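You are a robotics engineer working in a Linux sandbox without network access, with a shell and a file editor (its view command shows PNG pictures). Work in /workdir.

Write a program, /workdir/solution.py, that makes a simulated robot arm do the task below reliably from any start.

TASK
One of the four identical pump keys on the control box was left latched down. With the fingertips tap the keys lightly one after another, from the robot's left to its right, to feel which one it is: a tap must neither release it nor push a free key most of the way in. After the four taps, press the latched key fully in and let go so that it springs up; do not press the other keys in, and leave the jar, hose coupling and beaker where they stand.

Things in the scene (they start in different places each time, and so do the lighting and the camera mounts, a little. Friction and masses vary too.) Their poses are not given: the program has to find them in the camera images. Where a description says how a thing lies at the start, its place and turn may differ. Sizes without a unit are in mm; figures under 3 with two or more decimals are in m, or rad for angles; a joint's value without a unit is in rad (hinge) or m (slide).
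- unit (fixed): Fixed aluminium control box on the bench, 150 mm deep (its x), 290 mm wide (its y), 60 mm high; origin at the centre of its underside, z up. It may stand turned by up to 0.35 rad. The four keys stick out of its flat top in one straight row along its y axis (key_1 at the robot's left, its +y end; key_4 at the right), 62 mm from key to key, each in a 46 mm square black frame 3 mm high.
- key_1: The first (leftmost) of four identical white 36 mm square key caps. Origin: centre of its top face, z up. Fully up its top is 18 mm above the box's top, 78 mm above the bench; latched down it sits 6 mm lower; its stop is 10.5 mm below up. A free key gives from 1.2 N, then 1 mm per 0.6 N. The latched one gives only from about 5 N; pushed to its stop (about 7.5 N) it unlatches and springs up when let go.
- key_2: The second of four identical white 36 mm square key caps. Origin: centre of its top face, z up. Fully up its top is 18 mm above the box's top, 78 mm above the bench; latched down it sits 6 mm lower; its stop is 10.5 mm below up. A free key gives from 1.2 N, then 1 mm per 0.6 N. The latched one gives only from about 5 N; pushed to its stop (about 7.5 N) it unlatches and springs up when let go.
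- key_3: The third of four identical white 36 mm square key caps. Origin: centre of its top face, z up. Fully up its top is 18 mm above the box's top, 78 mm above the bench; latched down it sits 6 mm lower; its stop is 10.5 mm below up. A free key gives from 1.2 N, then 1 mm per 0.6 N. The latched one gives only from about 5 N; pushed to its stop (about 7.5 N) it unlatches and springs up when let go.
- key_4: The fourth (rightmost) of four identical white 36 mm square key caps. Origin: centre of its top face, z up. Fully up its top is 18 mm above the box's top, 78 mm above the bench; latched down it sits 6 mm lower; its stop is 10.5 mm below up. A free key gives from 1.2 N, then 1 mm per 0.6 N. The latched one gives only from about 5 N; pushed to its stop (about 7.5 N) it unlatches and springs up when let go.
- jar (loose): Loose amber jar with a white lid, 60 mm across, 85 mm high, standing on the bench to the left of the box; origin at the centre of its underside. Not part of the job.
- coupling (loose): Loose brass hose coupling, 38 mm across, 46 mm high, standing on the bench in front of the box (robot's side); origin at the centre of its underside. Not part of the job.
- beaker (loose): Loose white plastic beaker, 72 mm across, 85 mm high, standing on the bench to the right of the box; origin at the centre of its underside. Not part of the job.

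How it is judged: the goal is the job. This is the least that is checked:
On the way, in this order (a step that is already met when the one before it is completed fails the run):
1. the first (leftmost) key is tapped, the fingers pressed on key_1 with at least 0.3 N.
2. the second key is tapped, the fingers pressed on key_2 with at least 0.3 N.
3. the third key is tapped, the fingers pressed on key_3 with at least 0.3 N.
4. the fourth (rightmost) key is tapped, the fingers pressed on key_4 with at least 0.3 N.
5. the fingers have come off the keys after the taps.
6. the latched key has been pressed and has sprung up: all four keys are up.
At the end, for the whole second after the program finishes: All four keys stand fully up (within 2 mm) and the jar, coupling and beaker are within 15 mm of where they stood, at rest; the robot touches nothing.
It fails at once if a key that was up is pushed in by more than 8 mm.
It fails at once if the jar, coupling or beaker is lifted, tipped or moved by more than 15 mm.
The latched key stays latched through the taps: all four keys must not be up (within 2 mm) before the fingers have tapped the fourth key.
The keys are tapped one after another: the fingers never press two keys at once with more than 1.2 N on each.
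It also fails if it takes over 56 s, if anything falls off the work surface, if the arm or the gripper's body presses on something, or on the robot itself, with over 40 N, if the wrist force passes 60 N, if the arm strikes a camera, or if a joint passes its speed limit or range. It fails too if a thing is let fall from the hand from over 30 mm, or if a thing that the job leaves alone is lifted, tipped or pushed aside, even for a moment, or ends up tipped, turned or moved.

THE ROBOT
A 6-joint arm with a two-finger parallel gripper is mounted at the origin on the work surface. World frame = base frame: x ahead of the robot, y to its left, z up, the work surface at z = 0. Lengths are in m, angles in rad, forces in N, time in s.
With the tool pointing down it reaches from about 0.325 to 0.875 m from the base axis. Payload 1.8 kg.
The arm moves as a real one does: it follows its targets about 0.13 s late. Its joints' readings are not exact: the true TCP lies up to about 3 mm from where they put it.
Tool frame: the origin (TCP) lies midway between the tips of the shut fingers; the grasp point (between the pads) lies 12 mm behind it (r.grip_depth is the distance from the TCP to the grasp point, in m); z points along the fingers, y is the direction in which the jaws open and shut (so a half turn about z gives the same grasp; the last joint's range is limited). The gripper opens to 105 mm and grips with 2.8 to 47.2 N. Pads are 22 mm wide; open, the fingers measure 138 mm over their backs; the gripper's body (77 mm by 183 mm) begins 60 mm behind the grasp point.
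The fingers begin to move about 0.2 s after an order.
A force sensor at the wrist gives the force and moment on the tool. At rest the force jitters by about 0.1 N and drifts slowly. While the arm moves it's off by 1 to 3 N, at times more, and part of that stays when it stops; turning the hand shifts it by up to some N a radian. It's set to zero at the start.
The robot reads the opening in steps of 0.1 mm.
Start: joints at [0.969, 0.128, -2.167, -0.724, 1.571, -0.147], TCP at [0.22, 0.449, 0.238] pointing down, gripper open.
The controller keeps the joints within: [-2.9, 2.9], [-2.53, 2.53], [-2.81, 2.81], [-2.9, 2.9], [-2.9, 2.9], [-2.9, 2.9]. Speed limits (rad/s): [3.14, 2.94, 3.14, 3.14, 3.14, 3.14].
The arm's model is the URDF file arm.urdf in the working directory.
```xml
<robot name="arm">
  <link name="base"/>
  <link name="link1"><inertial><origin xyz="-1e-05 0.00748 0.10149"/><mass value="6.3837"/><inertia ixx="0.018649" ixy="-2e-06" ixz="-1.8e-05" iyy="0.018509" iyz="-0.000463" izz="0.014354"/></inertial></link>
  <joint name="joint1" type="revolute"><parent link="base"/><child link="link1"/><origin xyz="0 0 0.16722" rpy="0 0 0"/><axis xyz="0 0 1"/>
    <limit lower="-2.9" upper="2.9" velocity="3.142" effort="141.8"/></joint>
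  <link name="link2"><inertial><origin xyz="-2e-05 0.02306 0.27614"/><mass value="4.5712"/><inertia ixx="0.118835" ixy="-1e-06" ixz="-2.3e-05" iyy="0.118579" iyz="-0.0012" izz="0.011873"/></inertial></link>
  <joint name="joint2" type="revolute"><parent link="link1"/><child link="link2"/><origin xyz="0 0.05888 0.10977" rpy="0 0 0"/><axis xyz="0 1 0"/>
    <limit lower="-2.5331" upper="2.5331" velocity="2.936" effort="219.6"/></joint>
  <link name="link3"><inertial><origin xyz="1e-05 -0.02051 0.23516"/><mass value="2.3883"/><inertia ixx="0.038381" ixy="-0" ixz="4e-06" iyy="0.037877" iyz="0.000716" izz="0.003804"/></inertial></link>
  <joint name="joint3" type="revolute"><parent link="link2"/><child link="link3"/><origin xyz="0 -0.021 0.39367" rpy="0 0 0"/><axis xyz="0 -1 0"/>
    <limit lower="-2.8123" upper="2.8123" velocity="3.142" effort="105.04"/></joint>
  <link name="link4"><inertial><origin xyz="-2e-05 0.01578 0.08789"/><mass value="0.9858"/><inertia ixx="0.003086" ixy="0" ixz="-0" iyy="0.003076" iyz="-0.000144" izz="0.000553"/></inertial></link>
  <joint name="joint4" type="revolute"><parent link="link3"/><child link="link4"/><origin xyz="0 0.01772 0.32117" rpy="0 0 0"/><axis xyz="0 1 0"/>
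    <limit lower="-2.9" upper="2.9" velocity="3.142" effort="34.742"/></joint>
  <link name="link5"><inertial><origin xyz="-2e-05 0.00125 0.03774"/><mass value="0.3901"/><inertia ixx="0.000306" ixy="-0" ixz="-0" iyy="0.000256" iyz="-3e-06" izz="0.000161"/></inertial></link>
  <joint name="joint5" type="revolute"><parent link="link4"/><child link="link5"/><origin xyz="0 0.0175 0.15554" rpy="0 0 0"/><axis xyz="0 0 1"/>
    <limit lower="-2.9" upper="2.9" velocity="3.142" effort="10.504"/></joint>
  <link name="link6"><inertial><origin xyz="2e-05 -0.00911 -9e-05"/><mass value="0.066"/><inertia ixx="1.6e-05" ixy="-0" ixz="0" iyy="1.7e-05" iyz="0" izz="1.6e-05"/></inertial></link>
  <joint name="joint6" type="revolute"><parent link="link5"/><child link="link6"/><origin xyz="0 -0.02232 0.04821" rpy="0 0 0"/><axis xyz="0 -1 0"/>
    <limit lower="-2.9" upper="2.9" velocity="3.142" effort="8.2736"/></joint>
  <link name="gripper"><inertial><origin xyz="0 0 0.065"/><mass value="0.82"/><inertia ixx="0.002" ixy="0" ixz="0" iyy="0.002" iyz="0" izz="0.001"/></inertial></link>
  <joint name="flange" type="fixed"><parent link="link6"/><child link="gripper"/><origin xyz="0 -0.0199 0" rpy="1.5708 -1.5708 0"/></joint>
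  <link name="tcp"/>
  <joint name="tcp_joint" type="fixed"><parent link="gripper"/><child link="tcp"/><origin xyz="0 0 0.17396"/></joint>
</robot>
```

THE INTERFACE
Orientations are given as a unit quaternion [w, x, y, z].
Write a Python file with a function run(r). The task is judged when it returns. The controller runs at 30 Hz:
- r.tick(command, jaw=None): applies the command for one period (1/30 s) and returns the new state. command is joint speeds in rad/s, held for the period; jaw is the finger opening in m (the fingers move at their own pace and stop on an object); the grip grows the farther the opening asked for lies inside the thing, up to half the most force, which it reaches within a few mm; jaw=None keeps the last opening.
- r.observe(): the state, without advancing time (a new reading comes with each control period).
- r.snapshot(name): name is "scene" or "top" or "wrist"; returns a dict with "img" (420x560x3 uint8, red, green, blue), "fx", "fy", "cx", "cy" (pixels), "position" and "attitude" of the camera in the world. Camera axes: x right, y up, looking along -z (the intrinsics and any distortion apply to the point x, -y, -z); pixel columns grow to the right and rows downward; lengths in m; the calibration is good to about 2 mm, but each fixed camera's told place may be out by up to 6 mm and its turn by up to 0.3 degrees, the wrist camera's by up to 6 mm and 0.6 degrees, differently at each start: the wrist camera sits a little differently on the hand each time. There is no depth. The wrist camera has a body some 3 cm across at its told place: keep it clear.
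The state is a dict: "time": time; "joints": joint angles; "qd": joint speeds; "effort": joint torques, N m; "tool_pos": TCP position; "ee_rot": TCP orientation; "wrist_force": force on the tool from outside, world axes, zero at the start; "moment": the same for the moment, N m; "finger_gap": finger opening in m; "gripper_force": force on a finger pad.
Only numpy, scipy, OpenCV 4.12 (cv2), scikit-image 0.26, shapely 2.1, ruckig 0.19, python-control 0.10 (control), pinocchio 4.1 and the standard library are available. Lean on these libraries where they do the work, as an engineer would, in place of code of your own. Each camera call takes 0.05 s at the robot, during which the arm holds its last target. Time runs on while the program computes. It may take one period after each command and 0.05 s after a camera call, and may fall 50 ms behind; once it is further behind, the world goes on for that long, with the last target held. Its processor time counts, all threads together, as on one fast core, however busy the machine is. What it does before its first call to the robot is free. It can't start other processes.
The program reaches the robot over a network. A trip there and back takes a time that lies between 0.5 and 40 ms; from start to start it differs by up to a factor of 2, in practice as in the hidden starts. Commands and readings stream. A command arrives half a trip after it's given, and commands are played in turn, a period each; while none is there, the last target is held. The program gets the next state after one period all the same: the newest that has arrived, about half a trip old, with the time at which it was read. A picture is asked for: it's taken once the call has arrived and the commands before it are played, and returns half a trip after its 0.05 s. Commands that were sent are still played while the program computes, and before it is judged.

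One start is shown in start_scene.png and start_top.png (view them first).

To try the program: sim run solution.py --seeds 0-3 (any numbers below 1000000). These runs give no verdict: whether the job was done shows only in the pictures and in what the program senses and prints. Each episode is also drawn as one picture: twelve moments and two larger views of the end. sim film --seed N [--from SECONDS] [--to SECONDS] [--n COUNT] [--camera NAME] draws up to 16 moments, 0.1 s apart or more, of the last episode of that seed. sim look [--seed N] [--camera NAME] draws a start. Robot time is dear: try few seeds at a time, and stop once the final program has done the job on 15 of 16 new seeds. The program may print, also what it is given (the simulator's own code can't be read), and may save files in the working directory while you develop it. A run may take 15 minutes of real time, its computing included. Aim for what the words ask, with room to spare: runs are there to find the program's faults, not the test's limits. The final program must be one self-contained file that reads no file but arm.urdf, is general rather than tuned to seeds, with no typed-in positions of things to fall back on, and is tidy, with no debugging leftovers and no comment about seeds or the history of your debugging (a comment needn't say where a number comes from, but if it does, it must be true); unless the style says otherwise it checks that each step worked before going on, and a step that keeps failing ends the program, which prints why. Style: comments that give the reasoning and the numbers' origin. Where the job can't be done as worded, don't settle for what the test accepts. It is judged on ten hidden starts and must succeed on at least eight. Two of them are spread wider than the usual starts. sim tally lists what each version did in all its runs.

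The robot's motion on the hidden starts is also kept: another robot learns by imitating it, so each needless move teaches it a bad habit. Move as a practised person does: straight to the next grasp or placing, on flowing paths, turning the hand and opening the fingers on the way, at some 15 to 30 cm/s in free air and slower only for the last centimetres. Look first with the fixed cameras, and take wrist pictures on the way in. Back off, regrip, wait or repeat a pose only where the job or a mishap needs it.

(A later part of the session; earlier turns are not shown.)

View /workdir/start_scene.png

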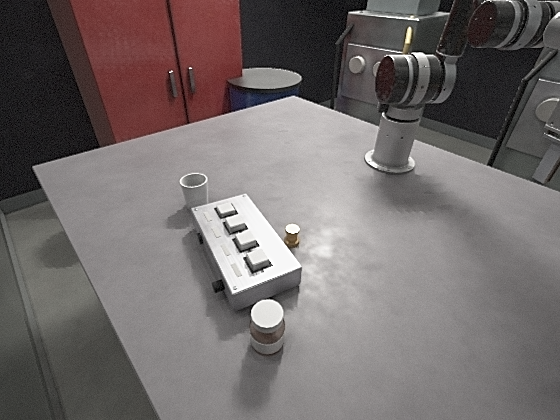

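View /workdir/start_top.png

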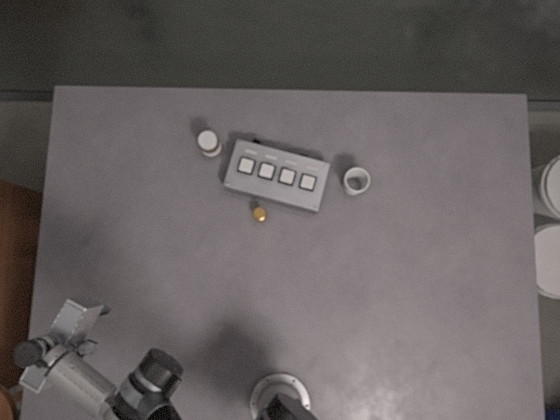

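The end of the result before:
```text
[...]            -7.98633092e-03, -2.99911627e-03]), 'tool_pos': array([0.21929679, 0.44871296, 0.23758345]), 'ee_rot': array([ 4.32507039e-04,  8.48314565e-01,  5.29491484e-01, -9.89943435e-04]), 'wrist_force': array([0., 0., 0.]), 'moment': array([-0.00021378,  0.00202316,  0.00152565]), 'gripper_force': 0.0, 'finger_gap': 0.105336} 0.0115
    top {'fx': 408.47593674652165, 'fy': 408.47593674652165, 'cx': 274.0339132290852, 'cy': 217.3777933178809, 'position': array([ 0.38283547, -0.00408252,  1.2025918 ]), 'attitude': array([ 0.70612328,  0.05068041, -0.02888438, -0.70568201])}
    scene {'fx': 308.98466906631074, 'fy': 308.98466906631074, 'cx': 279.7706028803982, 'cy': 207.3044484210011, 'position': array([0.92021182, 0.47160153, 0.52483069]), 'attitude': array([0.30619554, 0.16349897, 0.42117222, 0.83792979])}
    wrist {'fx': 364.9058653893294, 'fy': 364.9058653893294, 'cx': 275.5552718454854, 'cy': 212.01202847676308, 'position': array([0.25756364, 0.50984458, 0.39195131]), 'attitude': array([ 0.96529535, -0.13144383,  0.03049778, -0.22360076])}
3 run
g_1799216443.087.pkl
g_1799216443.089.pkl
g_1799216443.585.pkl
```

```bash
cd /workdir; cat > rect.py <<'E'
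import pickle,glob,cv2,numpy as np
from scipy.spatial.transform import Rotation as Ro
def proj(c,P):
    R=Ro.from_quat(c['attitude'],scalar_first=True).as_matrix()
    p=(P-c['position'])@R
    return np.stack([c['cx']+c['fx']*p[...,0]/-p[...,2],c['cy']+c['fy']*p[...,1]/p[...,2]],-1)
rows=[]
for f in sorted(glob.glob('data/g_*')):
    d=pickle.load(open(f,'rb'));row=[]
    X,Y=np.meshgrid(np.arange(.85,.45,-.001),np.arange(.4,-.3,-.001),indexing='ij')
    for n in('top','scene'):
        uv=proj(d[n],np.stack([X,Y,0*X+.063],-1)).astype('f4')
        row.append(cv2.remap(d[n]['img'],uv,None,cv2.INTER_CUBIC)[...,::-1])
    rows.append(np.hstack(row))
cv2.imwrite('m.png',np.vstack(rows))
E
python3 rect.py
```

View /workdir/m.png

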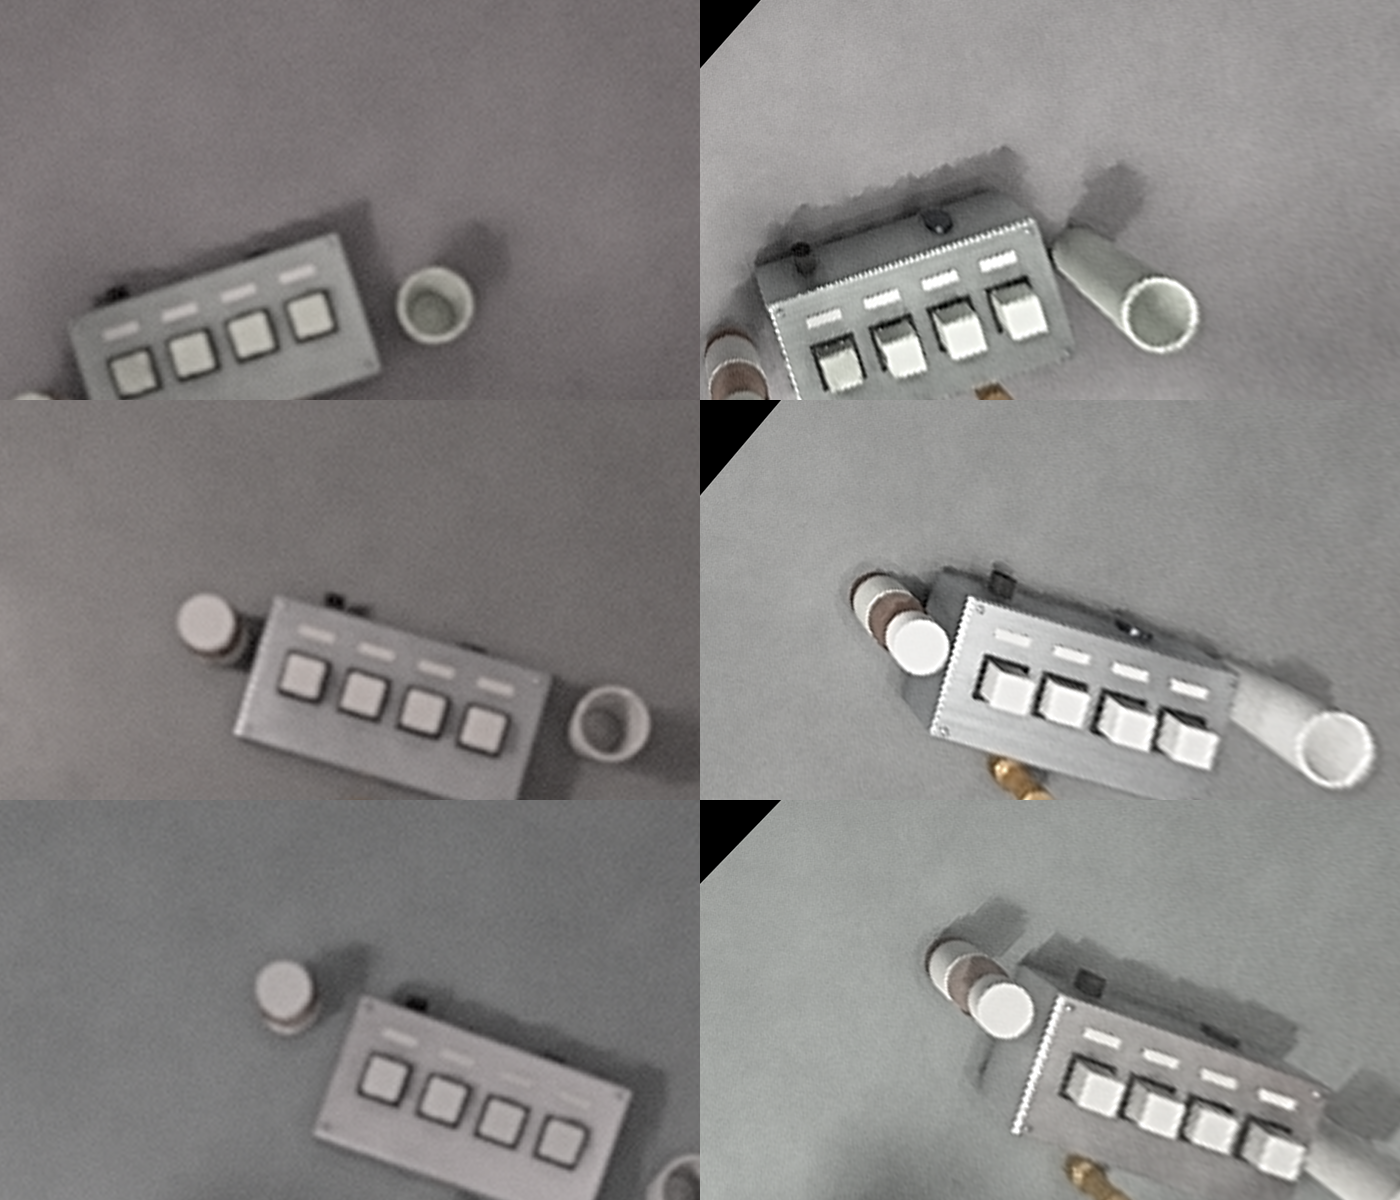

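```bash
cd /workdir; cat > exp.py <<'E'
import pickle,time
import cv2, numpy as np, pinocchio as pin
from scipy.spatial.transform import Rotation
from ruckig import Ruckig, InputParameter, OutputParameter
DT=1/30
def project(c,P):
    R=Rotation.from_quat(c['attitude'],scalar_first=True).as_matrix()
    p=(P-c['position'])@R
    return np.stack([c['cx']-c['fx']*p[...,0]/p[...,2],c['cy']+c['fy']*p[...,1]/p[...,2]],-1)
def find(c):
    px=.003
    X,Y=np.meshgrid(np.arange(.2,.95,px),np.arange(-.6,.6,px),indexing='ij')
    g=cv2.cvtColor(c['img'],cv2.COLOR_RGB2GRAY).astype('f4')
    im=cv2.remap(g,project(c,np.stack([X,Y,0*X+.066],-1)).astype('f4'),None,cv2.INTER_LINEAR)
    a,b=np.meshgrid(np.arange(-24,25)*px,np.arange(-44,45)*px,indexing='ij')
    best=(-1,)
    for yaw in np.arange(-.5,.51,.025):
        u=a*np.cos(yaw)+b*np.sin(yaw);v=-a*np.sin(yaw)+b*np.cos(yaw)
        d=np.min([np.maximum(abs(u),abs(v-k*.062)) for k in(-1.5,-.5,.5,1.5)],0)
        t=np.exp(-((d-.0205)/.003)**2)-.6*np.exp(-((d-.0205)/.005)**2)
        m=cv2.matchTemplate(im,-t.astype('f4'),cv2.TM_CCOEFF)
        _,s,_,(j,i)=cv2.minMaxLoc(m)
        if s>best[0]:best=(s,X[i+24,0],Y[0,j+44],yaw)
    return best[1:]
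model=pin.buildModelFromUrdf('arm.urdf');data=model.createData();fid=model.getFrameId('tcp')
def ik(q,p):
    R=pin.rpy.rpyToMatrix(np.pi,0,p[3])
    for _ in range(3):
        J=pin.computeFrameJacobian(model,data,q,fid,pin.LOCAL_WORLD_ALIGNED);pin.framesForwardKinematics(model,data,q);M=data.oMf[fid]
        q=q+np.linalg.solve(J,np.r_[p[:3]-M.translation,pin.log3(R@M.rotation.T)])
    return q
def run(r):
    s=r.observe();top=r.snapshot('top');x,y,yaw=find(top);print(x,y,yaw)
    S=dict(q=s['joints'].copy(),s=s);log=[];pics=[]
    R=Rotation.from_quat(s['ee_rot'],scalar_first=True).as_matrix()
    S['p']=np.r_[s['tool_pos'],np.arctan2(R[1,0],R[0,0])]
    def step(p):
        q=ik(S['q'],p);S['s']=s=r.tick((q-S['q'])/DT,0.);S['q']=q;S['p']=p.copy()
        log.append(np.r_[s['time'],p,s['tool_pos'],s['wrist_force'],s['finger_gap'],s['moment'],s['joints'],q])
    def go(p,T,snap=()):
        p0=S['p'].copy();n=int(T/DT)
        for i in range(1,n+1):
            u=i/n;step(p0+(p-p0)*(10*u**3-15*u**4+6*u**5))
            if i in snap: pics.append((r.snapshot('wrist'),S['s']))
    key=lambda k,z:np.array([x-np.sin(yaw)*(1.5-k)*.062,y+np.cos(yaw)*(1.5-k)*.062,z,yaw])
    go(key(0,.14),3,(60,70,80));go(S['p'],.4);pics.append((r.snapshot('wrist'),S['s']))
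    for k,v in enumerate((.01,.015,.02,.01)):
        go(key(k,.09),.7)
        fs=[]
        while S['p'][2]>.067:
            step(S['p']-[0,0,v*DT,0]);fs.append(S['s']['wrist_force'][2])
            if S['s']['tool_pos'][2]>.084:f0=np.mean(fs[-3:])
            elif fs[-1]-f0>1.0:break
        go(S['p'],.4)
        go(key(k,.092),.5)
    go(S['p'],.4)
    pickle.dump(dict(log=np.array(log),pics=pics,top=top,pose=(x,y,yaw)),open(f'data/e_{x:.3f}_{y:.3f}.pkl','wb'))
E
sim run exp.py --seeds 0-1; ls data
```

```text
seed 0: ran (17.26 s)
  peaks (forces smoothed over 0.04 s; joint_speed as a share of its limit): {'wrist_N': 7.93, 'joint_speed': 0.24}
  printed:
    0.5390000000000004 -0.07199999999999951 -0.34999999999999987
seed 1: ran (17.59 s)
  peaks (forces smoothed over 0.04 s; joint_speed as a share of its limit): {'wrist_N': 7.06, 'joint_speed': 0.13}
  printed:
    0.5060000000000002 0.1770000000000007 0.32500000000000073
seed 0 drawn, picture: /workdir/pics/film_5_0.png
seed 1 drawn, picture: /workdir/pics/film_5_1.png
2 run
e_0.506_0.177.pkl
e_0.539_-0.072.pkl
g_1799216443.087.pkl
g_1799216443.089.pkl
g_1799216443.585.pkl
```

```bash
cd /workdir; python3 -c "import matplotlib; print(matplotlib.__version__)"; cat > pl.py <<'E'
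import pickle,glob,cv2,numpy as np
import matplotlib; matplotlib.use('Agg'); import matplotlib.pyplot as plt
fs=sorted(glob.glob('data/e_*'));fig,ax=plt.subplots(4,1,figsize=(18,14));rows=[]
for i,f in enumerate(fs):
    d=pickle.load(open(f,'rb'));L=d['log']
    ax[2*i].plot(L[:,0],L[:,3],'.-',L[:,0],L[:,7],'.-');ax[2*i].set_ylim(.065,.1);ax[2*i].grid()
    ax[2*i+1].plot(L[:,0],L[:,8:11],'.-');ax[2*i+1].grid()
    rows.append(np.hstack([p[0]['img'][...,::-1] for p in d['pics']]))
plt.tight_layout();plt.savefig('p.png');cv2.imwrite('m.png',np.vstack(rows))
E
python3 pl.py
```

View /workdir/p.png

View /workdir/m.png

```text
3.11.2
```

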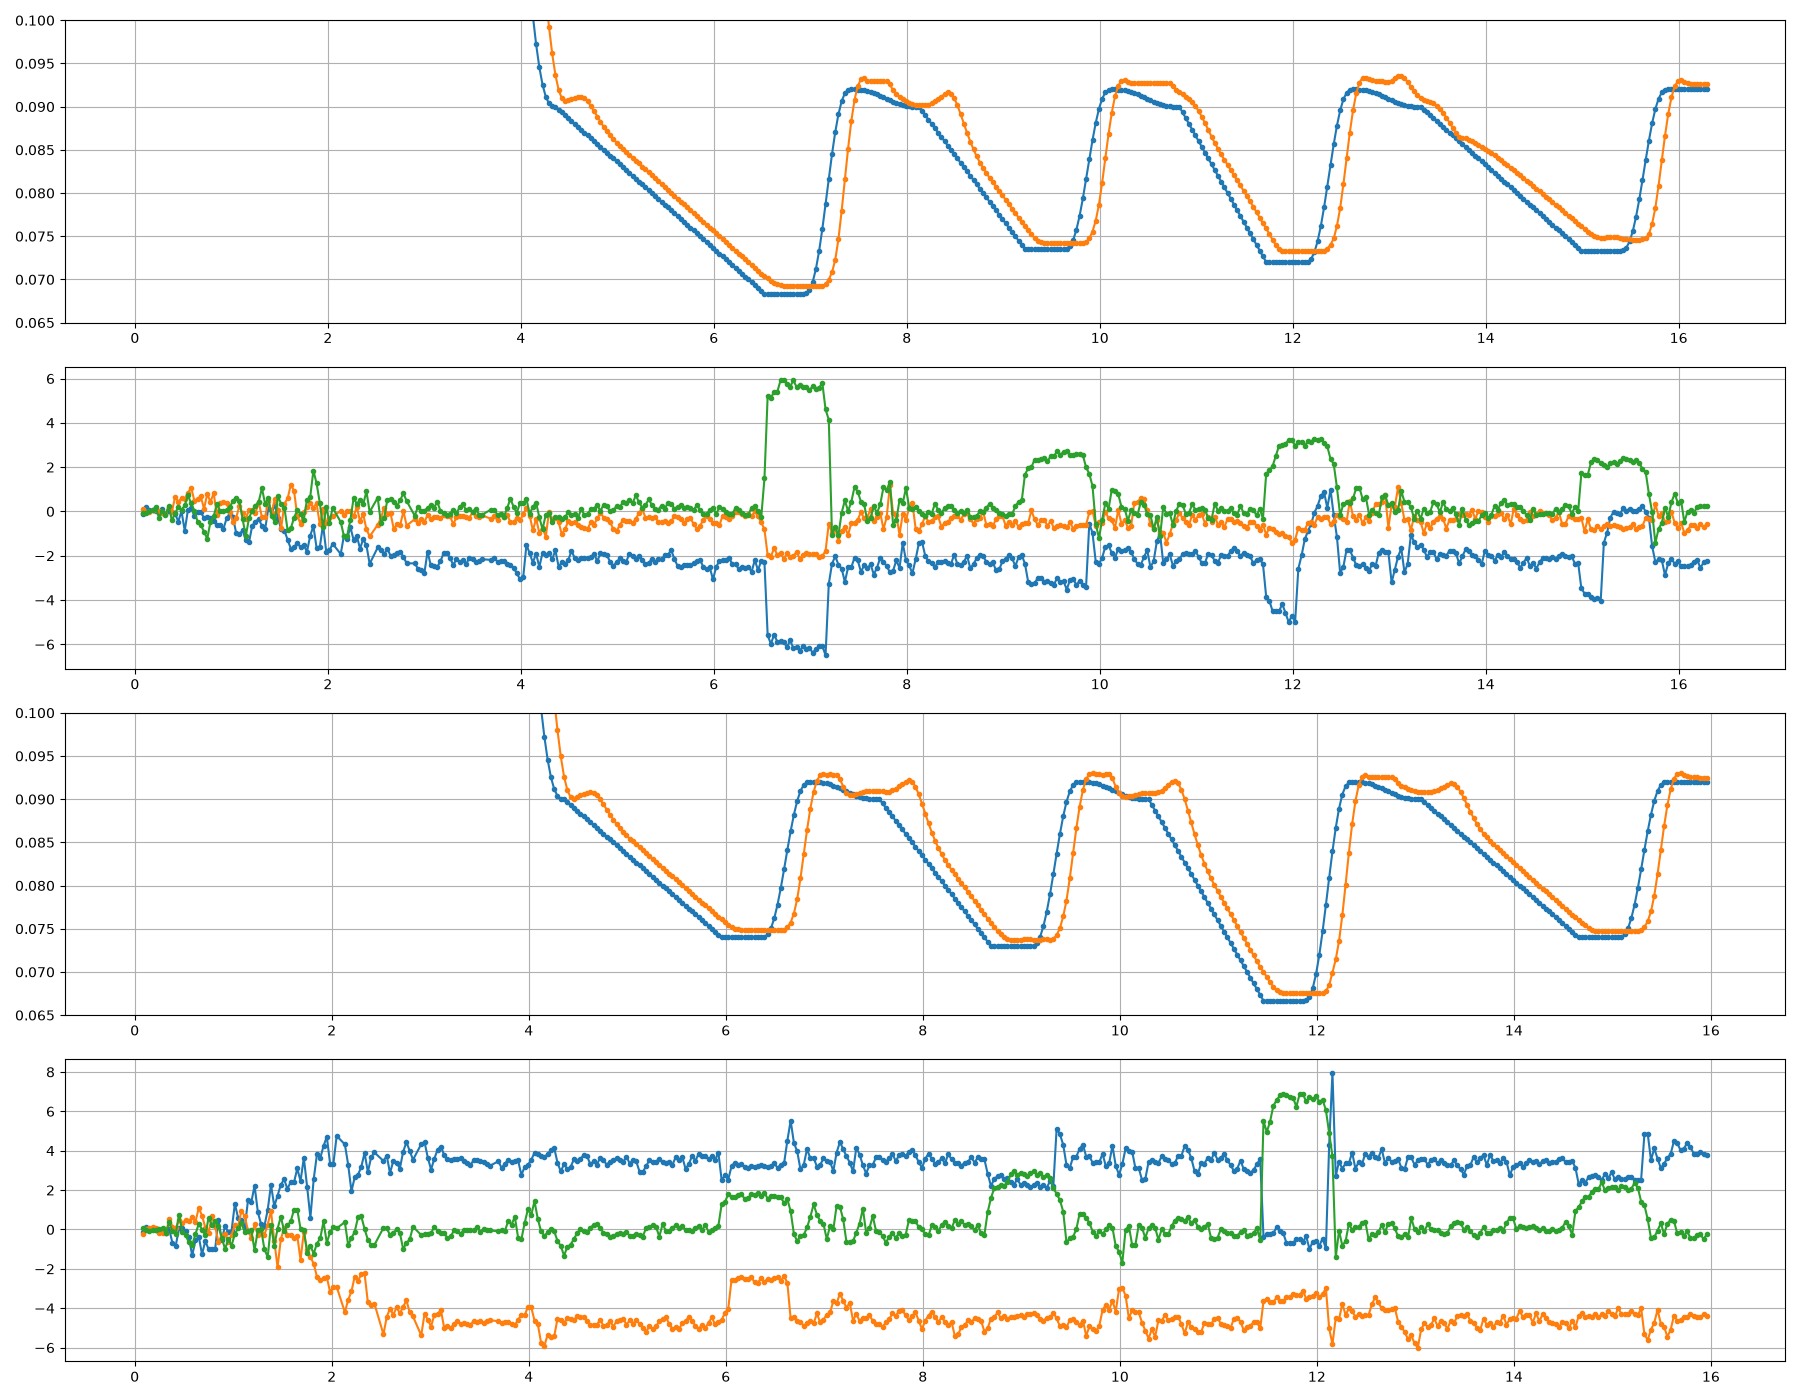

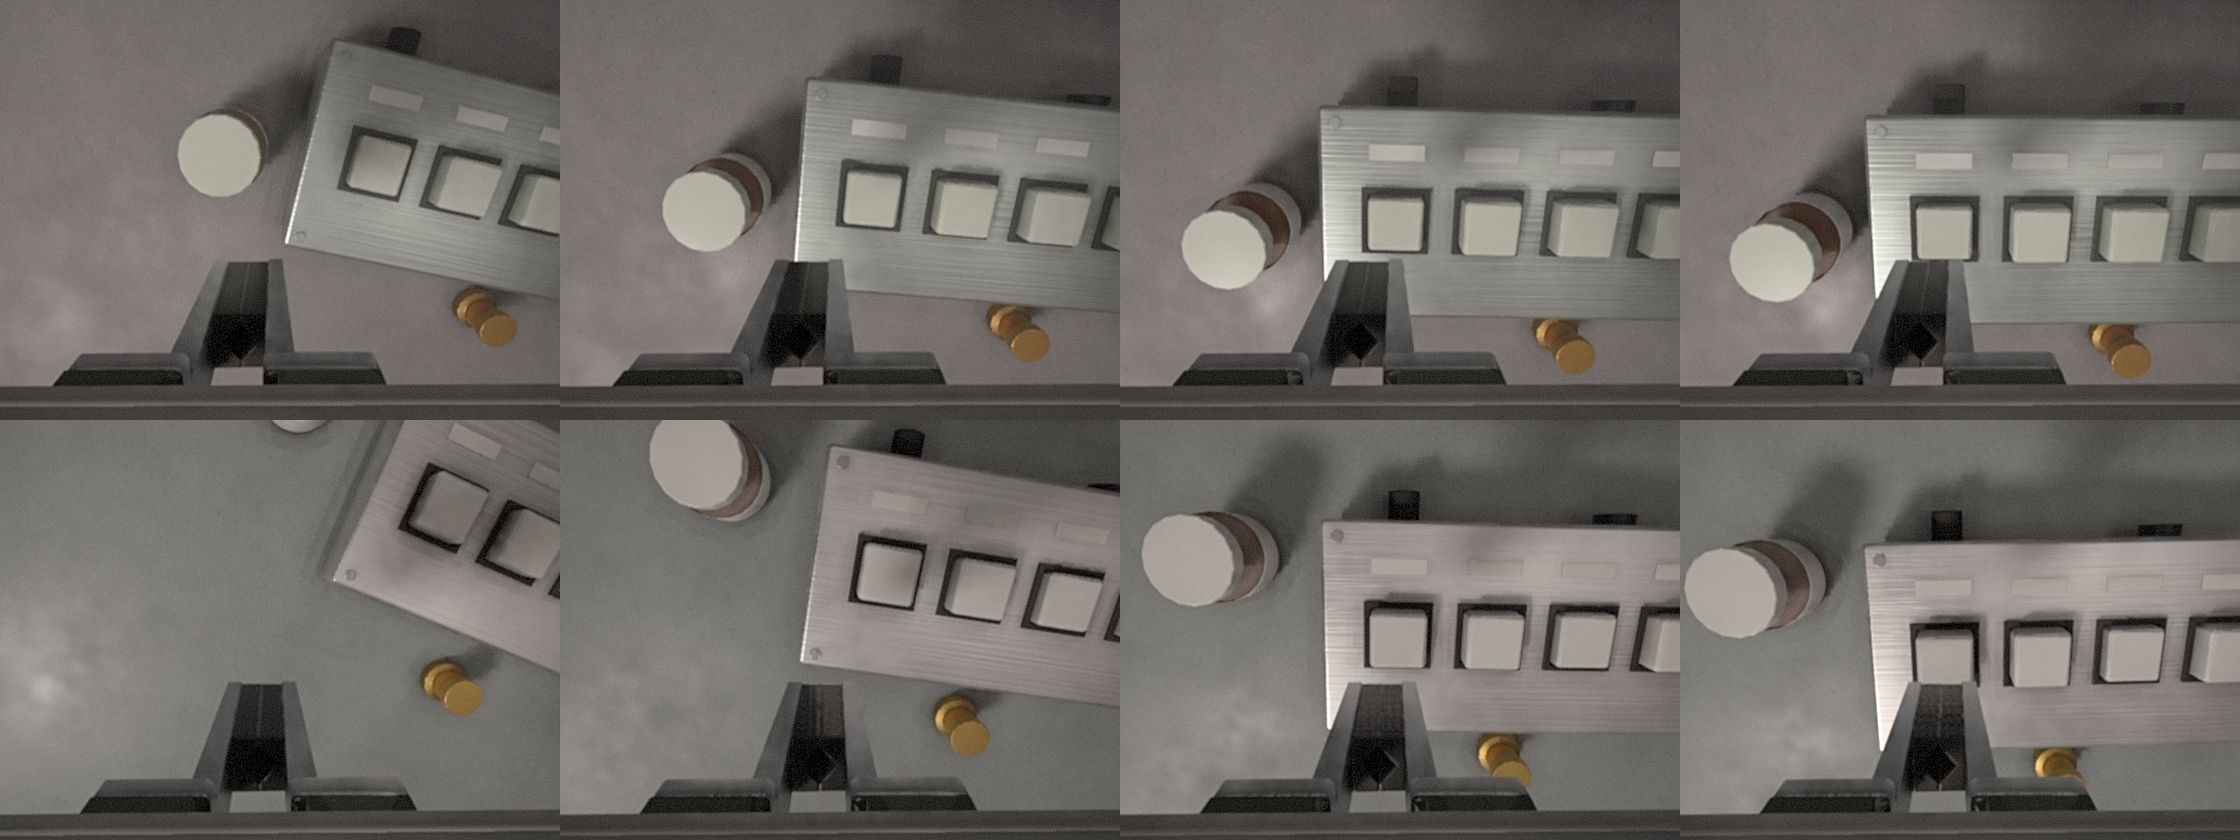

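```bash
cd /workdir; cat > pl2.py <<'E'
import pickle,glob,cv2,numpy as np
import matplotlib; matplotlib.use('Agg'); import matplotlib.pyplot as plt
fs=sorted(glob.glob('data/e_*'));fig,ax=plt.subplots(3,2,figsize=(18,12))
for i,f in enumerate(fs):
    d=pickle.load(open(f,'rb'));L=d['log'];t=L[:,0]
    v=lambda c:np.linalg.norm(np.diff(L[:,c:c+3],axis=0),axis=1)/np.diff(t)
    ax[0,i].plot(t[1:],v(1),'.-',t[1:],v(5),'.-');ax[0,i].set_xlim(0,4.5)
    ax[1,i].plot(t,1e3*(L[:,5:8]-L[:,1:4]));ax[1,i].set_ylim(-5,5);ax[1,i].grid()
    ax[2,i].plot(t,1e3*L[:,11]);ax[2,i].set_xlim(0,4)
    print(np.round(np.diff(t)[55:85],3))
    k=np.argmax(L[:,10]>3);print(np.round(L[k-4:k+10][:,[0,3,7,10]]*[1,1e3,1e3,1],2))
plt.tight_layout();plt.savefig('p.png')
E
python3 pl2.py
```

View /workdir/p.png

```text
[0.033 0.033 0.033 0.033 0.083 0.033 0.033 0.033 0.033 0.033 0.033 0.033
 0.033 0.033 0.083 0.033 0.033 0.033 0.033 0.033 0.033 0.033 0.033 0.033
 0.083 0.033 0.033 0.033 0.033 0.033]
[[ 6.420e+00  6.933e+01  7.134e+01  2.400e-01]
 [ 6.460e+00  6.900e+01  7.100e+01  2.000e-02]
 [ 6.490e+00  6.867e+01  7.066e+01 -2.600e-01]
 [ 6.520e+00  6.833e+01  7.035e+01  1.490e+00]
 [ 6.560e+00  6.833e+01  7.015e+01  5.230e+00]
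 [ 6.590e+00  6.833e+01  6.987e+01  5.130e+00]
 [ 6.620e+00  6.833e+01  6.963e+01  5.410e+00]
 [ 6.660e+00  6.833e+01  6.943e+01  5.400e+00]
 [ 6.690e+00  6.833e+01  6.934e+01  5.920e+00]
 [ 6.720e+00  6.833e+01  6.930e+01  5.920e+00]
 [ 6.760e+00  6.833e+01  6.928e+01  5.780e+00]
 [ 6.790e+00  6.833e+01  6.929e+01  5.640e+00]
 [ 6.820e+00  6.833e+01  6.929e+01  5.920e+00]
 [ 6.860e+00  6.833e+01  6.929e+01  5.620e+00]]
[0.033 0.033 0.033 0.033 0.083 0.033 0.033 0.033 0.033 0.033 0.033 0.033
 0.033 0.033 0.092 0.033 0.033 0.033 0.033 0.033 0.033 0.033 0.033 0.033
 0.083 0.033 0.033 0.033 0.033 0.033]
[[ 1.132e+01  6.933e+01  7.258e+01 -2.800e-01]
 [ 1.136e+01  6.867e+01  7.191e+01 -1.800e-01]
 [ 1.139e+01  6.800e+01  7.122e+01  6.000e-02]
 [ 1.142e+01  6.733e+01  7.056e+01 -5.500e-01]
 [ 1.146e+01  6.667e+01  7.003e+01  5.510e+00]
 [ 1.149e+01  6.667e+01  6.940e+01  4.950e+00]
 [ 1.152e+01  6.667e+01  6.881e+01  5.480e+00]
 [ 1.156e+01  6.667e+01  6.827e+01  6.280e+00]
 [ 1.159e+01  6.667e+01  6.788e+01  6.570e+00]
 [ 1.162e+01  6.667e+01  6.765e+01  6.810e+00]
 [ 1.166e+01  6.667e+01  6.754e+01  6.890e+00]
 [ 1.169e+01  6.667e+01  6.752e+01  6.850e+00]
 [ 1.172e+01  6.667e+01  6.751e+01  6.750e+00]
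 [ 1.176e+01  6.667e+01  6.751e+01  6.690e+00]]
```

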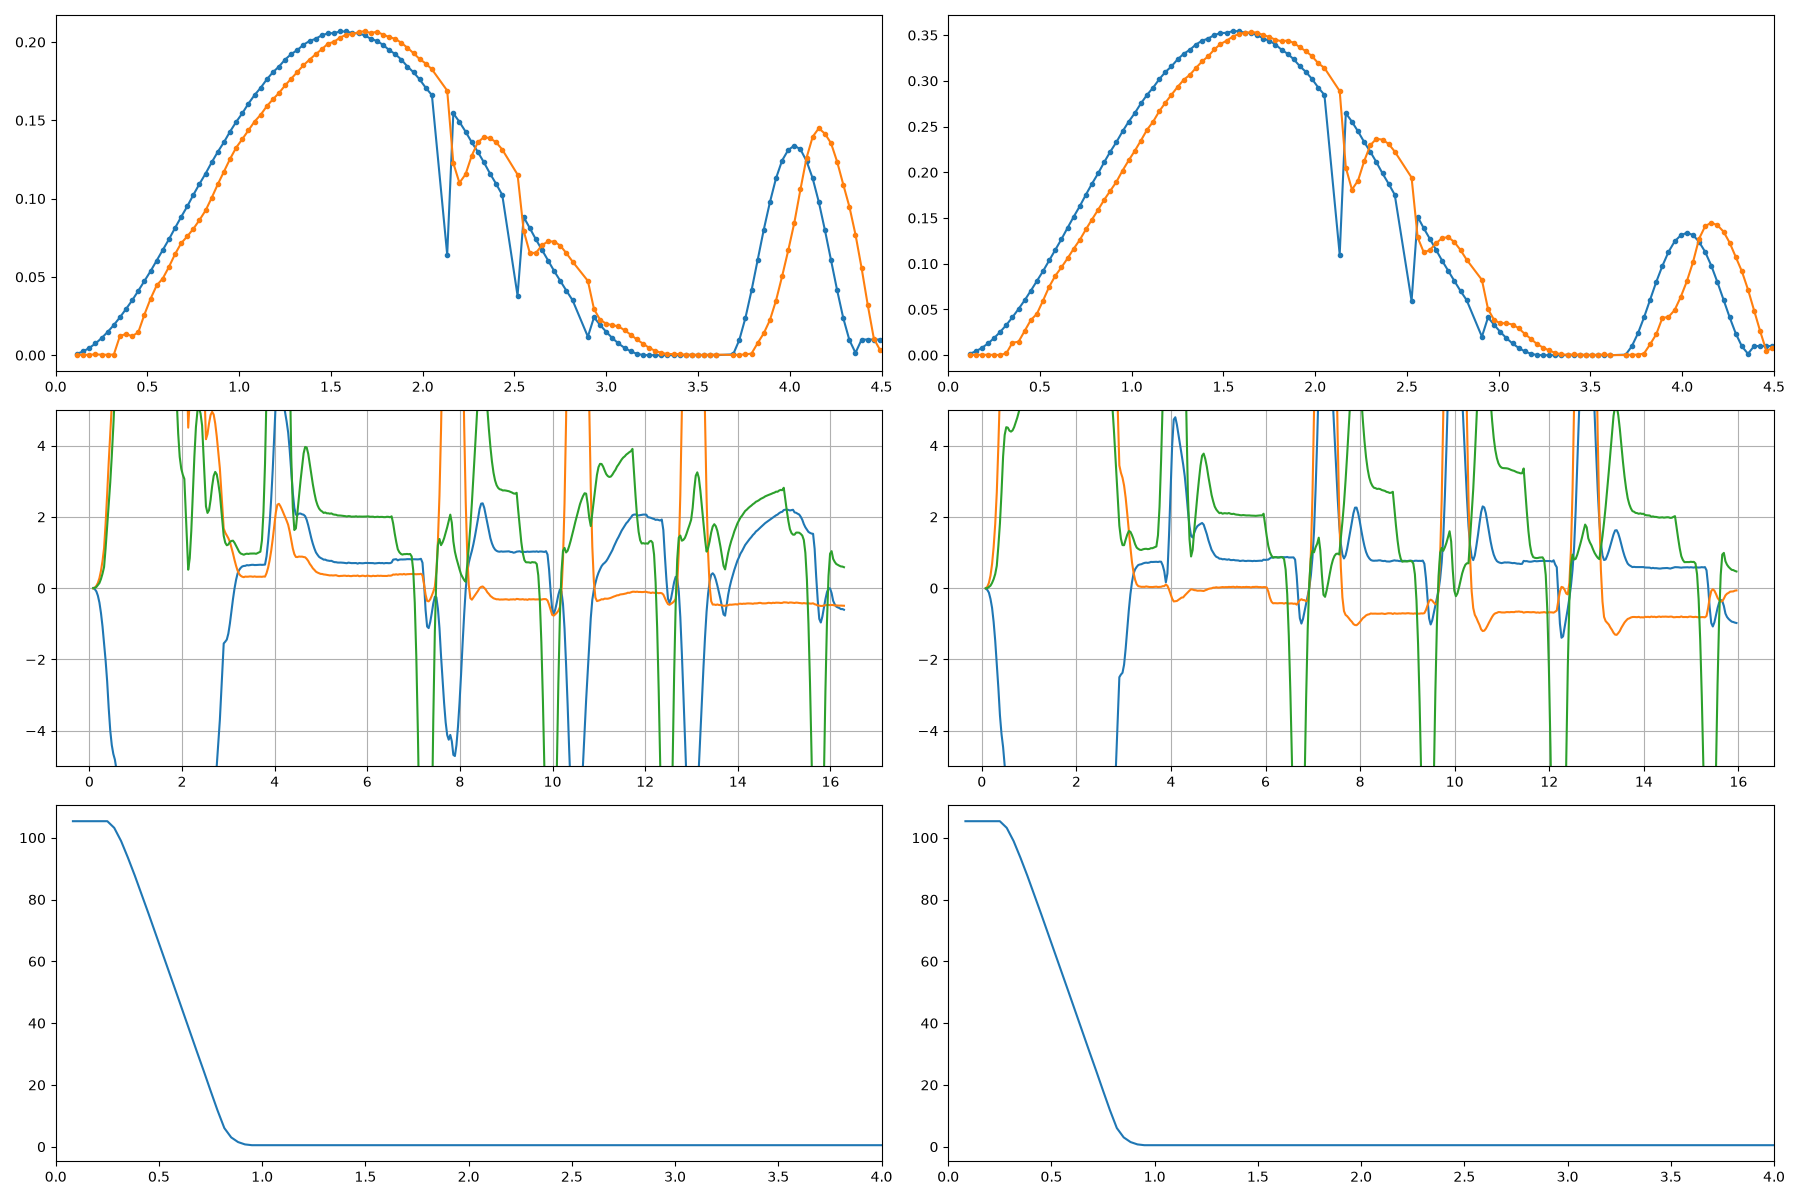

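```bash
cd /workdir; cat > solution.py <<'E'
"""Find the latched pump key by touch and release it.

The top camera finds the row of keys, and a wrist picture on the way in
corrects it. The shut fingertips then tap the keys from left to right. The
latched key is met 6 mm lower than the others and resists harder; it is pressed
to its stop, and is felt to follow the fingers up as they leave it.
"""
from collections import namedtuple

import cv2
import numpy as np
import pinocchio as pin
from ruckig import InputParameter, Ruckig, Synchronization, Trajectory
from scipy.spatial.transform import Rotation

DT = 1 / 30

# The keys, from the task's description (m). Key 1 is at the box's +y end.
KEY_OFFSETS = 0.062 * np.array([1.5, 0.5, -0.5, -1.5])
CAP_HALF, FRAME_HALF = 0.018, 0.023
FRAME_Z, UP_Z = 0.063, 0.078
LATCH_DEPTH, STOP_DEPTH = 0.006, 0.0105

# Heights of the fingertips (m). The arm's readings may be 3 mm out, so feeling
# starts 5 mm above a free key and ends 4 mm below the latched one.
FEEL_FROM_Z = UP_Z + 0.005
FEEL_TO_Z = UP_Z - LATCH_DEPTH - 0.004
HOP_Z = UP_Z + 0.020
PARK_Z = UP_Z + 0.045

# Vertical speeds in contact (m/s). The arm runs on for about 0.15 s after a
# touch is felt: some 1.5 mm in a tap, where 4.5 mm would release the latch.
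TAP_SPEED = 0.010
STOP_SPEED = 0.004      # the stop is rigid, so any overrun turns into force
RELEASE_SPEED = 0.025   # leaves several readings of the key following the fingers

# Vertical forces above the sensor's level in free air (N).
TOUCH_FORCE = 1.2       # a free key's preload; the noise in a slow move is ~0.3 N
STIFF_FORCE = 3.5       # less than the latched key's 5 N, more than a free key's first 3 mm
STOP_FORCE = 10.0       # the spring gives only 7.5 N, so this is the stop itself

ATTEMPTS = 3

Touch = namedtuple("Touch", "height force")


class JobFailed(Exception):
    """A step did not work and repeating it did not help."""


# ------------------------------------------------------------------ vision
# A row pose is (x, y, yaw) of the middle of the row of keys. The black frames
# are the feature: they stand out in any light and do not move with the latch.

def turn(yaw):
    return np.array([[np.cos(yaw), -np.sin(yaw)], [np.sin(yaw), np.cos(yaw)]])


def key_spot(row, key):
    """(x, y, yaw) of the hand over a key's centre, square with the cap."""
    return np.r_[row[:2] + turn(row[2]) @ [0, KEY_OFFSETS[key]], row[2]]


def grid(u_range, v_range, step):
    """Points of a rectangle, as an array indexed [u, v, coordinate]."""
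    axes = [lo + step * np.arange(round((hi - lo) / step) + 1) for lo, hi in (u_range, v_range)]
    return np.stack(np.meshgrid(*axes, indexing="ij"), axis=-1)


def rectify(shot, points):
    """Brightness of world points (x, y) in the plane of the frames' tops."""
    attitude = Rotation.from_quat(shot["attitude"], scalar_first=True).as_matrix()
    world = np.dstack([points, np.full(points.shape[:2], FRAME_Z)])
    x, y, z = np.moveaxis((world - shot["position"]) @ attitude, -1, 0)
    columns = np.float32(shot["cx"] - shot["fx"] * x / z)
    rows = np.float32(shot["cy"] + shot["fy"] * y / z)
    grey = np.float32(cv2.cvtColor(shot["img"], cv2.COLOR_RGB2GRAY))
    return cv2.remap(grey, columns, rows, cv2.INTER_LINEAR, borderMode=cv2.BORDER_REPLICATE)


def best_match(image, template):
    """Correlation at the template's best place, and that place's [u, v] index."""
    _, score, _, (v, u) = cv2.minMaxLoc(cv2.matchTemplate(image, template, cv2.TM_CCOEFF_NORMED))
    return score, np.array([u, v])


def thin_lines(image, sigma):
    """Keep detail about sigma pixels wide; drop noise, shading and plain areas."""
    return cv2.GaussianBlur(image, (0, 0), sigma / 2) - cv2.GaussianBlur(image, (0, 0), sigma * 2)


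class RowFinder:
    """Searches the whole of the arm's reach in the top picture."""

    STEP = 0.003        # about one pixel of the top camera
    HALF = np.array([0.075, 0.129])     # holds the row at any allowed turn

    def __init__(self):
        self.bench = grid((0.20, 0.95), (-0.66, 0.66), self.STEP)
        patch = grid(*[(-half, half) for half in self.HALF], self.STEP)
        self.templates = []
        for yaw in np.arange(-0.5, 0.51, 0.04):     # the box is within 0.35 rad
            local = patch @ turn(yaw)
            from_key = np.min([np.abs(local - [0, v]).max(axis=-1) for v in KEY_OFFSETS], axis=0)
            frames = np.exp(-((from_key - (CAP_HALF + FRAME_HALF) / 2) / self.STEP) ** 2)
            self.templates.append((yaw, thin_lines(np.float32(-frames), 1)))

    def find(self, shot):
        """Rough row pose, good to a pixel and half a step of yaw."""
        image = thin_lines(rectify(shot, self.bench), 1)
        matches = [(*best_match(image, template), yaw) for yaw, template in self.templates]
        _, corner, yaw = max(matches, key=lambda match: match[0])
        return np.r_[self.bench[tuple(corner)] + self.HALF, yaw]


def refine_row(shot, row, offsets, reach, turns=(0.0,)):
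    """Fit the frames of the keys at these offsets, within reach of where row puts them.

    Returns the fitted row pose, or None if the picture does not show them there.
    """
    step, border = 0.001, FRAME_HALF + 0.006
    low = np.array([-border, min(offsets) - border])
    high = np.array([border, max(offsets) + border])

    # Draw the frames as this camera sees them: the caps stand up and hide a part.
    eye = (shot["position"][:2] - row[:2]) @ turn(row[2])
    stretch = (shot["position"][2] - FRAME_Z) / (shot["position"][2] - UP_Z)
    square = np.array([[-1, -1], [-1, 1], [1, 1], [1, -1]])
    template = np.full(np.rint((high - low) / step).astype(int) + 1, 255, np.uint8)
    for v in offsets:
        frame, foot = FRAME_HALF * square + [0, v], CAP_HALF * square + [0, v]
        cap = np.vstack([foot, eye + stretch * (foot - eye)])
        for outline, shade in ((frame, 0), (cap, 255)):
            pixels = np.rint((outline - low) / step).astype(np.int32)[:, ::-1].copy()
            cv2.fillConvexPoly(template, cv2.convexHull(pixels), shade)
    template = thin_lines(np.float32(template), 3)

    window = grid(*zip(low - reach, high + reach), step)
    fits = []
    for yaw in row[2] + np.asarray(turns):
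        image = thin_lines(rectify(shot, row[:2] + window @ turn(yaw).T), 3)
        score, corner = best_match(image, template)
        fits.append((score, np.r_[row[:2] + turn(yaw) @ (corner * step - reach), yaw]))
    score, fitted = max(fits, key=lambda fit: fit[0])
    return fitted if score > 0.5 else None


def locate_row(r, finder):
    for _ in range(ATTEMPTS):
        shot = r.snapshot("top")
        row = refine_row(shot, finder.find(shot), KEY_OFFSETS, 0.006, np.linspace(-0.03, 0.03, 7))
        if row is not None:
            return row
    raise JobFailed("the top camera does not show the row of keys")


# ------------------------------------------------------------------ motion

class Axes:
    """Jerk-limited motion of a few coordinates that can be re-aimed on the move."""

    def __init__(self, position, speed, acceleration, jerk):
        n = len(position)
        self.planner, self.plan, self.state = Ruckig(n), Trajectory(n), InputParameter(n)
        self.state.current_position = list(position)
        self.state.max_velocity = speed
        self.state.max_acceleration = acceleration
        self.state.max_jerk = jerk
        self.state.synchronization = Synchronization.Phase      # straight lines
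        self.aim(position)

    def aim(self, position, velocity=0.0, duration=None):
        """Head for position; pass it at velocity, which is then kept up."""
        self.state.target_position = list(np.atleast_1d(position))
        self.state.target_velocity = [velocity] * self.state.degrees_of_freedom
        self.state.minimum_duration = duration
        self.planner.calculate(self.state, self.plan)
        self.clock = 0.0

    def advance(self):
        self.clock += DT
        state = self.state
        (state.current_position, state.current_velocity,
         state.current_acceleration) = self.plan.at_time(self.clock)

    @property
    def position(self):
        return np.array(self.state.current_position)

    @property
    def time_left(self):
        return self.plan.duration - self.clock


class Hand:
    """The shut fingers, pointing down.

    Travel (x, y, yaw) and height are planned apart, so that overlapping them
    rounds the corners of a path.
    """

    def __init__(self, r, model):
        self.r, self.model, self.data = r, model, model.createData()
        self.tcp = model.getFrameId("tcp")
        state = r.observe()
        self.joint_targets = np.array(state["joints"])
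        x, y, z = state["tool_pos"]
        attitude = Rotation.from_quat(state["ee_rot"], scalar_first=True).as_matrix()
        yaw = np.arctan2(attitude[1, 0], attitude[0, 0])
        self.travel = Axes([x, y, yaw], [0.23, 0.23, 1.0], [0.7, 0.7, 3.0], [5.0, 5.0, 20.0])
        self.lift = Axes([z], [0.2], [0.8], [12.0])
        self.heights, self.forces = [z], [state["wrist_force"][2]]      # as measured

    def step(self):
        """One control period along the planned path."""
        self.travel.advance()
        self.lift.advance()
        x, y, yaw = self.travel.position
        place, attitude = np.r_[x, y, self.lift.position], pin.rpy.rpyToMatrix(np.pi, 0, yaw)
        joints = self.joint_targets
        for _ in range(2):      # Newton steps; the last target is only millimetres away
            jacobian = pin.computeFrameJacobian(self.model, self.data, joints, self.tcp,
                                                pin.LOCAL_WORLD_ALIGNED)
            pose = pin.updateFramePlacement(self.model, self.data, self.tcp)
            error = np.r_[place - pose.translation, pin.log3(attitude @ pose.rotation.T)]
            joints = joints + np.linalg.solve(jacobian, error)
        speeds = (joints - self.joint_targets) / DT
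        if np.any(np.abs(speeds) > 0.8 * self.model.velocityLimit):
            raise JobFailed("the keys lie out of the arm's reach")
        state = self.r.tick(speeds, jaw=0.0)
        self.joint_targets = joints
        self.heights.append(state["tool_pos"][2])
        self.forces.append(state["wrist_force"][2])

    def step_while(self, condition):
        while condition():
            self.step()

    @property
    def target_z(self):
        return self.lift.position[0]

    def free_air_force(self):
        """The sensor's level over the last half second, leaving out the newest readings.

        Its zero wanders as the arm moves, so every touch is judged against this.
        """
        return np.median(self.forces[-18:-3])

    def hop_to(self, spot):
        """Arc off the key below and over to spot, ready to come down on it."""
        self.lift.aim(HOP_Z)
        self.step_while(lambda: self.target_z < FEEL_FROM_Z)
        self.travel.aim(spot)
        # What travel is left after this is under 1 cm, well within a cap.
        self.step_while(lambda: self.travel.time_left > 0.2)

    def park(self):
        """Rise clear of the keys and come to rest."""
        self.lift.aim(max(PARK_Z, self.target_z))
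        # The arm follows 0.13 s late.
        self.step_while(lambda: max(self.lift.time_left, self.travel.time_left) > -0.13)


# ------------------------------------------------------------------ the job

def approach(r, hand, row):
    """Glide to key 1, correcting the row by a wrist picture on the way in."""
    hand.travel.aim(key_spot(row, 0))
    # Ending the descent after the travel keeps the fingers well over the 85 mm jar.
    hand.lift.aim(FEEL_FROM_Z, -TAP_SPEED, hand.travel.time_left + 0.5)
    # Here the first two keys are in view and the fingers do not cover them yet.
    for time_left in (0.45, 0.25):
        hand.step_while(lambda: hand.travel.time_left > time_left)
        seen = refine_row(r.snapshot("wrist"), row, KEY_OFFSETS[:2], 0.025)
        if seen is not None:
            # The cameras' errors are independent, and the wrist camera's a little less.
            row = 0.4 * row + 0.6 * seen
            hand.travel.aim(key_spot(row, 0))
            break
    else:
        # The top camera's worst error, some 15 mm, is still less than half a cap.
        print("the wrist camera did not confirm the keys; going by the top camera")
    hand.step_while(lambda: hand.lift.time_left > 0)
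    return row


def feel_down(hand):
    """Sink on at tapping speed and turn back at the first touch; None if it was not one."""
    while True:
        hand.step()
        level = hand.free_air_force()
        recent = np.array(hand.forces[-3:]) - level
        # Three readings tell a free key from noise; the latched key shows in one.
        in_range = hand.heights[-1] < FEEL_FROM_Z
        if recent[-1] > STIFF_FORCE or (in_range and recent.mean() > TOUCH_FORCE):
            break
        if hand.heights[-1] < FEEL_TO_Z:
            hand.lift.aim(HOP_Z)
            return None
    first = np.argmax(recent > TOUCH_FORCE / 2)
    height = hand.heights[-3:][first]

    # The arm's lag keeps the fingers on the key for a few periods more: these
    # readings confirm the touch and tell how hard the key resists.
    hand.lift.aim(HOP_Z)
    for _ in range(3):
        hand.step()
    force = np.mean(hand.forces[-3:]) - level
    return Touch(height, force) if force > TOUCH_FORCE else None


def tap(hand, key):
    """Tap the key that the hand is coming down on."""
    for _ in range(ATTEMPTS):
        if hand.target_z > FEEL_FROM_Z:
            hand.lift.aim(FEEL_FROM_Z, -TAP_SPEED)
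            hand.step_while(lambda: hand.lift.time_left > 0)
        touch = feel_down(hand)
        if touch is not None:
            print(f"key {key + 1}: met at {touch.height * 1000:.1f} mm, {touch.force:.1f} N")
            return touch
        hand.step_while(lambda: hand.lift.time_left > 0)
    raise JobFailed(f"key {key + 1} could not be felt")


def find_latched(hand, row):
    """Tap the keys from left to right; return the latched one and the height of its top."""
    for attempt in range(ATTEMPTS):
        touches = []
        for key in range(len(KEY_OFFSETS)):
            if key or attempt:      # the approach itself ends on key 1
                hand.hop_to(key_spot(row, key))
            touches.append(tap(hand, key))
        heights, forces = np.transpose(touches)
        key = int(np.argmin(heights))
        # Pressing a free key in would spoil the job, so both signs must agree.
        sunk = np.delete(heights, key).min() - heights[key] > LATCH_DEPTH / 2
        if sunk and key == np.argmax(forces):
            return key, heights[key]
    raise JobFailed("no one key feels both lower and stiffer than the others")


def press_and_let_go(hand, top):
    """Press the key below, whose top is at this height, to its stop; True if it follows up."""
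    stop = top - (STOP_DEPTH - LATCH_DEPTH)
    hand.lift.aim(top + 0.002, -2 * TAP_SPEED)
    hand.step_while(lambda: hand.lift.time_left > 0)
    level = hand.free_air_force()
    hand.lift.aim(stop, -STOP_SPEED, 0.4)
    # The depth limit holds should the force never come; the frame is 4.5 mm below the stop.
    hand.step_while(lambda: hand.forces[-1] - level < STOP_FORCE and hand.target_z > stop - 0.004)

    start = len(hand.forces)
    hand.lift.aim(top, RELEASE_SPEED)
    hand.step_while(lambda: hand.target_z < top + LATCH_DEPTH)
    hand.lift.aim(PARK_Z)
    hand.step_while(lambda: hand.target_z < HOP_Z)

    # Above its latched height only a released key still pushes on the fingers (2 to 4 N).
    above = np.array(hand.heights[start:]) - top
    pushes = np.array(hand.forces[start:])[(above > 0.001) & (above < 0.0045)] - level
    return len(pushes) > 0 and np.median(pushes) > TOUCH_FORCE


def release(hand, row, key, top):
    hand.hop_to(key_spot(row, key))
    for _ in range(ATTEMPTS):
        if press_and_let_go(hand, top):
            return
        # It may be up after all, and must not be pressed then: a tap settles it.
        if tap(hand, key).height > top + LATCH_DEPTH / 2:
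            return
        hand.hop_to(key_spot(row, key))
    raise JobFailed(f"key {key + 1} stays latched")


def run(r):
    finder = RowFinder()
    hand = Hand(r, pin.buildModelFromUrdf("arm.urdf"))
    try:
        row = approach(r, hand, locate_row(r, finder))
        key, top = find_latched(hand, row)
        release(hand, row, key, top)
        print(f"key {key + 1} was latched and has sprung up")
    except JobFailed as why:
        print(f"stopped: {why}")
    hand.park()
E
cat > tv.py <<'E'
import pickle,glob,time,numpy as np,cv2
import solution as S
bm=S.best_match;sc=[]
def b(i,t):
    r=bm(i,t);sc.append(r[0]);return r
S.best_match=b
F=S.RowFinder()
for f in sorted(glob.glob('data/[eg]_*')):
    d=pickle.load(open(f,'rb'));t=time.process_time();sc.clear()
    r0=F.find(d['top']);c=max(sc);cm=min(sc);t1=time.process_time();sc.clear()
    r=S.refine_row(d['top'],r0,S.KEY_OFFSETS,.006,np.linspace(-.03,.03,7))
    print(f,r0.round(4),round(c,2),round(cm,2),r.round(4),round(max(sc),2),round(t1-t,3),round(time.process_time()-t1,3))
    for p,s in d.get('pics',[]):
        t=time.process_time();w=S.refine_row(p,r,S.KEY_OFFSETS[:2],.025)
        print('   ',None if w is None else ((w-r)*1e3).round(1),round(sc[-1],2),round(time.process_time()-t,3))
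    if 'scene' in d:
        w=S.refine_row(d['scene'],r,S.KEY_OFFSETS,.025);print('  scene',None if w is None else ((w-r)*1e3).round(1),round(sc[-1],2))
    S.refine_row(d['top'],r+[.1,0,0],S.KEY_OFFSETS,.025);print('  wrong',round(sc[-1],2))
E
python3 tv.py
```

```text
data/e_0.506_0.177.pkl [0.506 0.177 0.3  ] 0.63 0.15 [0.5047 0.1776 0.32  ] 0.79 0.045 0.018
    [-3.5 -2.2  0. ] 0.82 0.003
    [-3.5 -2.2  0. ] 0.8 0.003
    [-3.5 -2.2  0. ] 0.78 0.003
    [-3.5 -2.2  0. ] 0.76 0.003
  wrong 0.36
data/e_0.539_-0.072.pkl [ 0.539 -0.072 -0.34 ] 0.73 0.14 [ 0.539 -0.072 -0.34 ] 0.82 0.041 0.017
    [-5.7  2.   0. ] 0.83 0.003
    [-6.6  2.3  0. ] 0.88 0.003
    [-7.5  2.7  0. ] 0.84 0.003
    [-6.6  2.3  0. ] 0.77 0.003
  wrong 0.38
data/g_1799216443.087.pkl [0.506 0.177 0.3  ] 0.63 0.15 [0.5047 0.1776 0.32  ] 0.79 0.039 0.017
  scene [12.6 -3.2  0. ] 0.69
  wrong 0.36
data/g_1799216443.089.pkl [ 0.548  0.006 -0.3  ] 0.61 0.15 [ 0.5461  0.0066 -0.29  ] 0.77 0.038 0.016
  scene [-4.9  4.6  0. ] 0.73
  wrong 0.33
data/g_1799216443.585.pkl [ 0.539 -0.072 -0.34 ] 0.73 0.14 [ 0.539 -0.072 -0.34 ] 0.82 0.037 0.016
  scene [-2.3 -3.4  0. ] 0.64
  wrong 0.38
```

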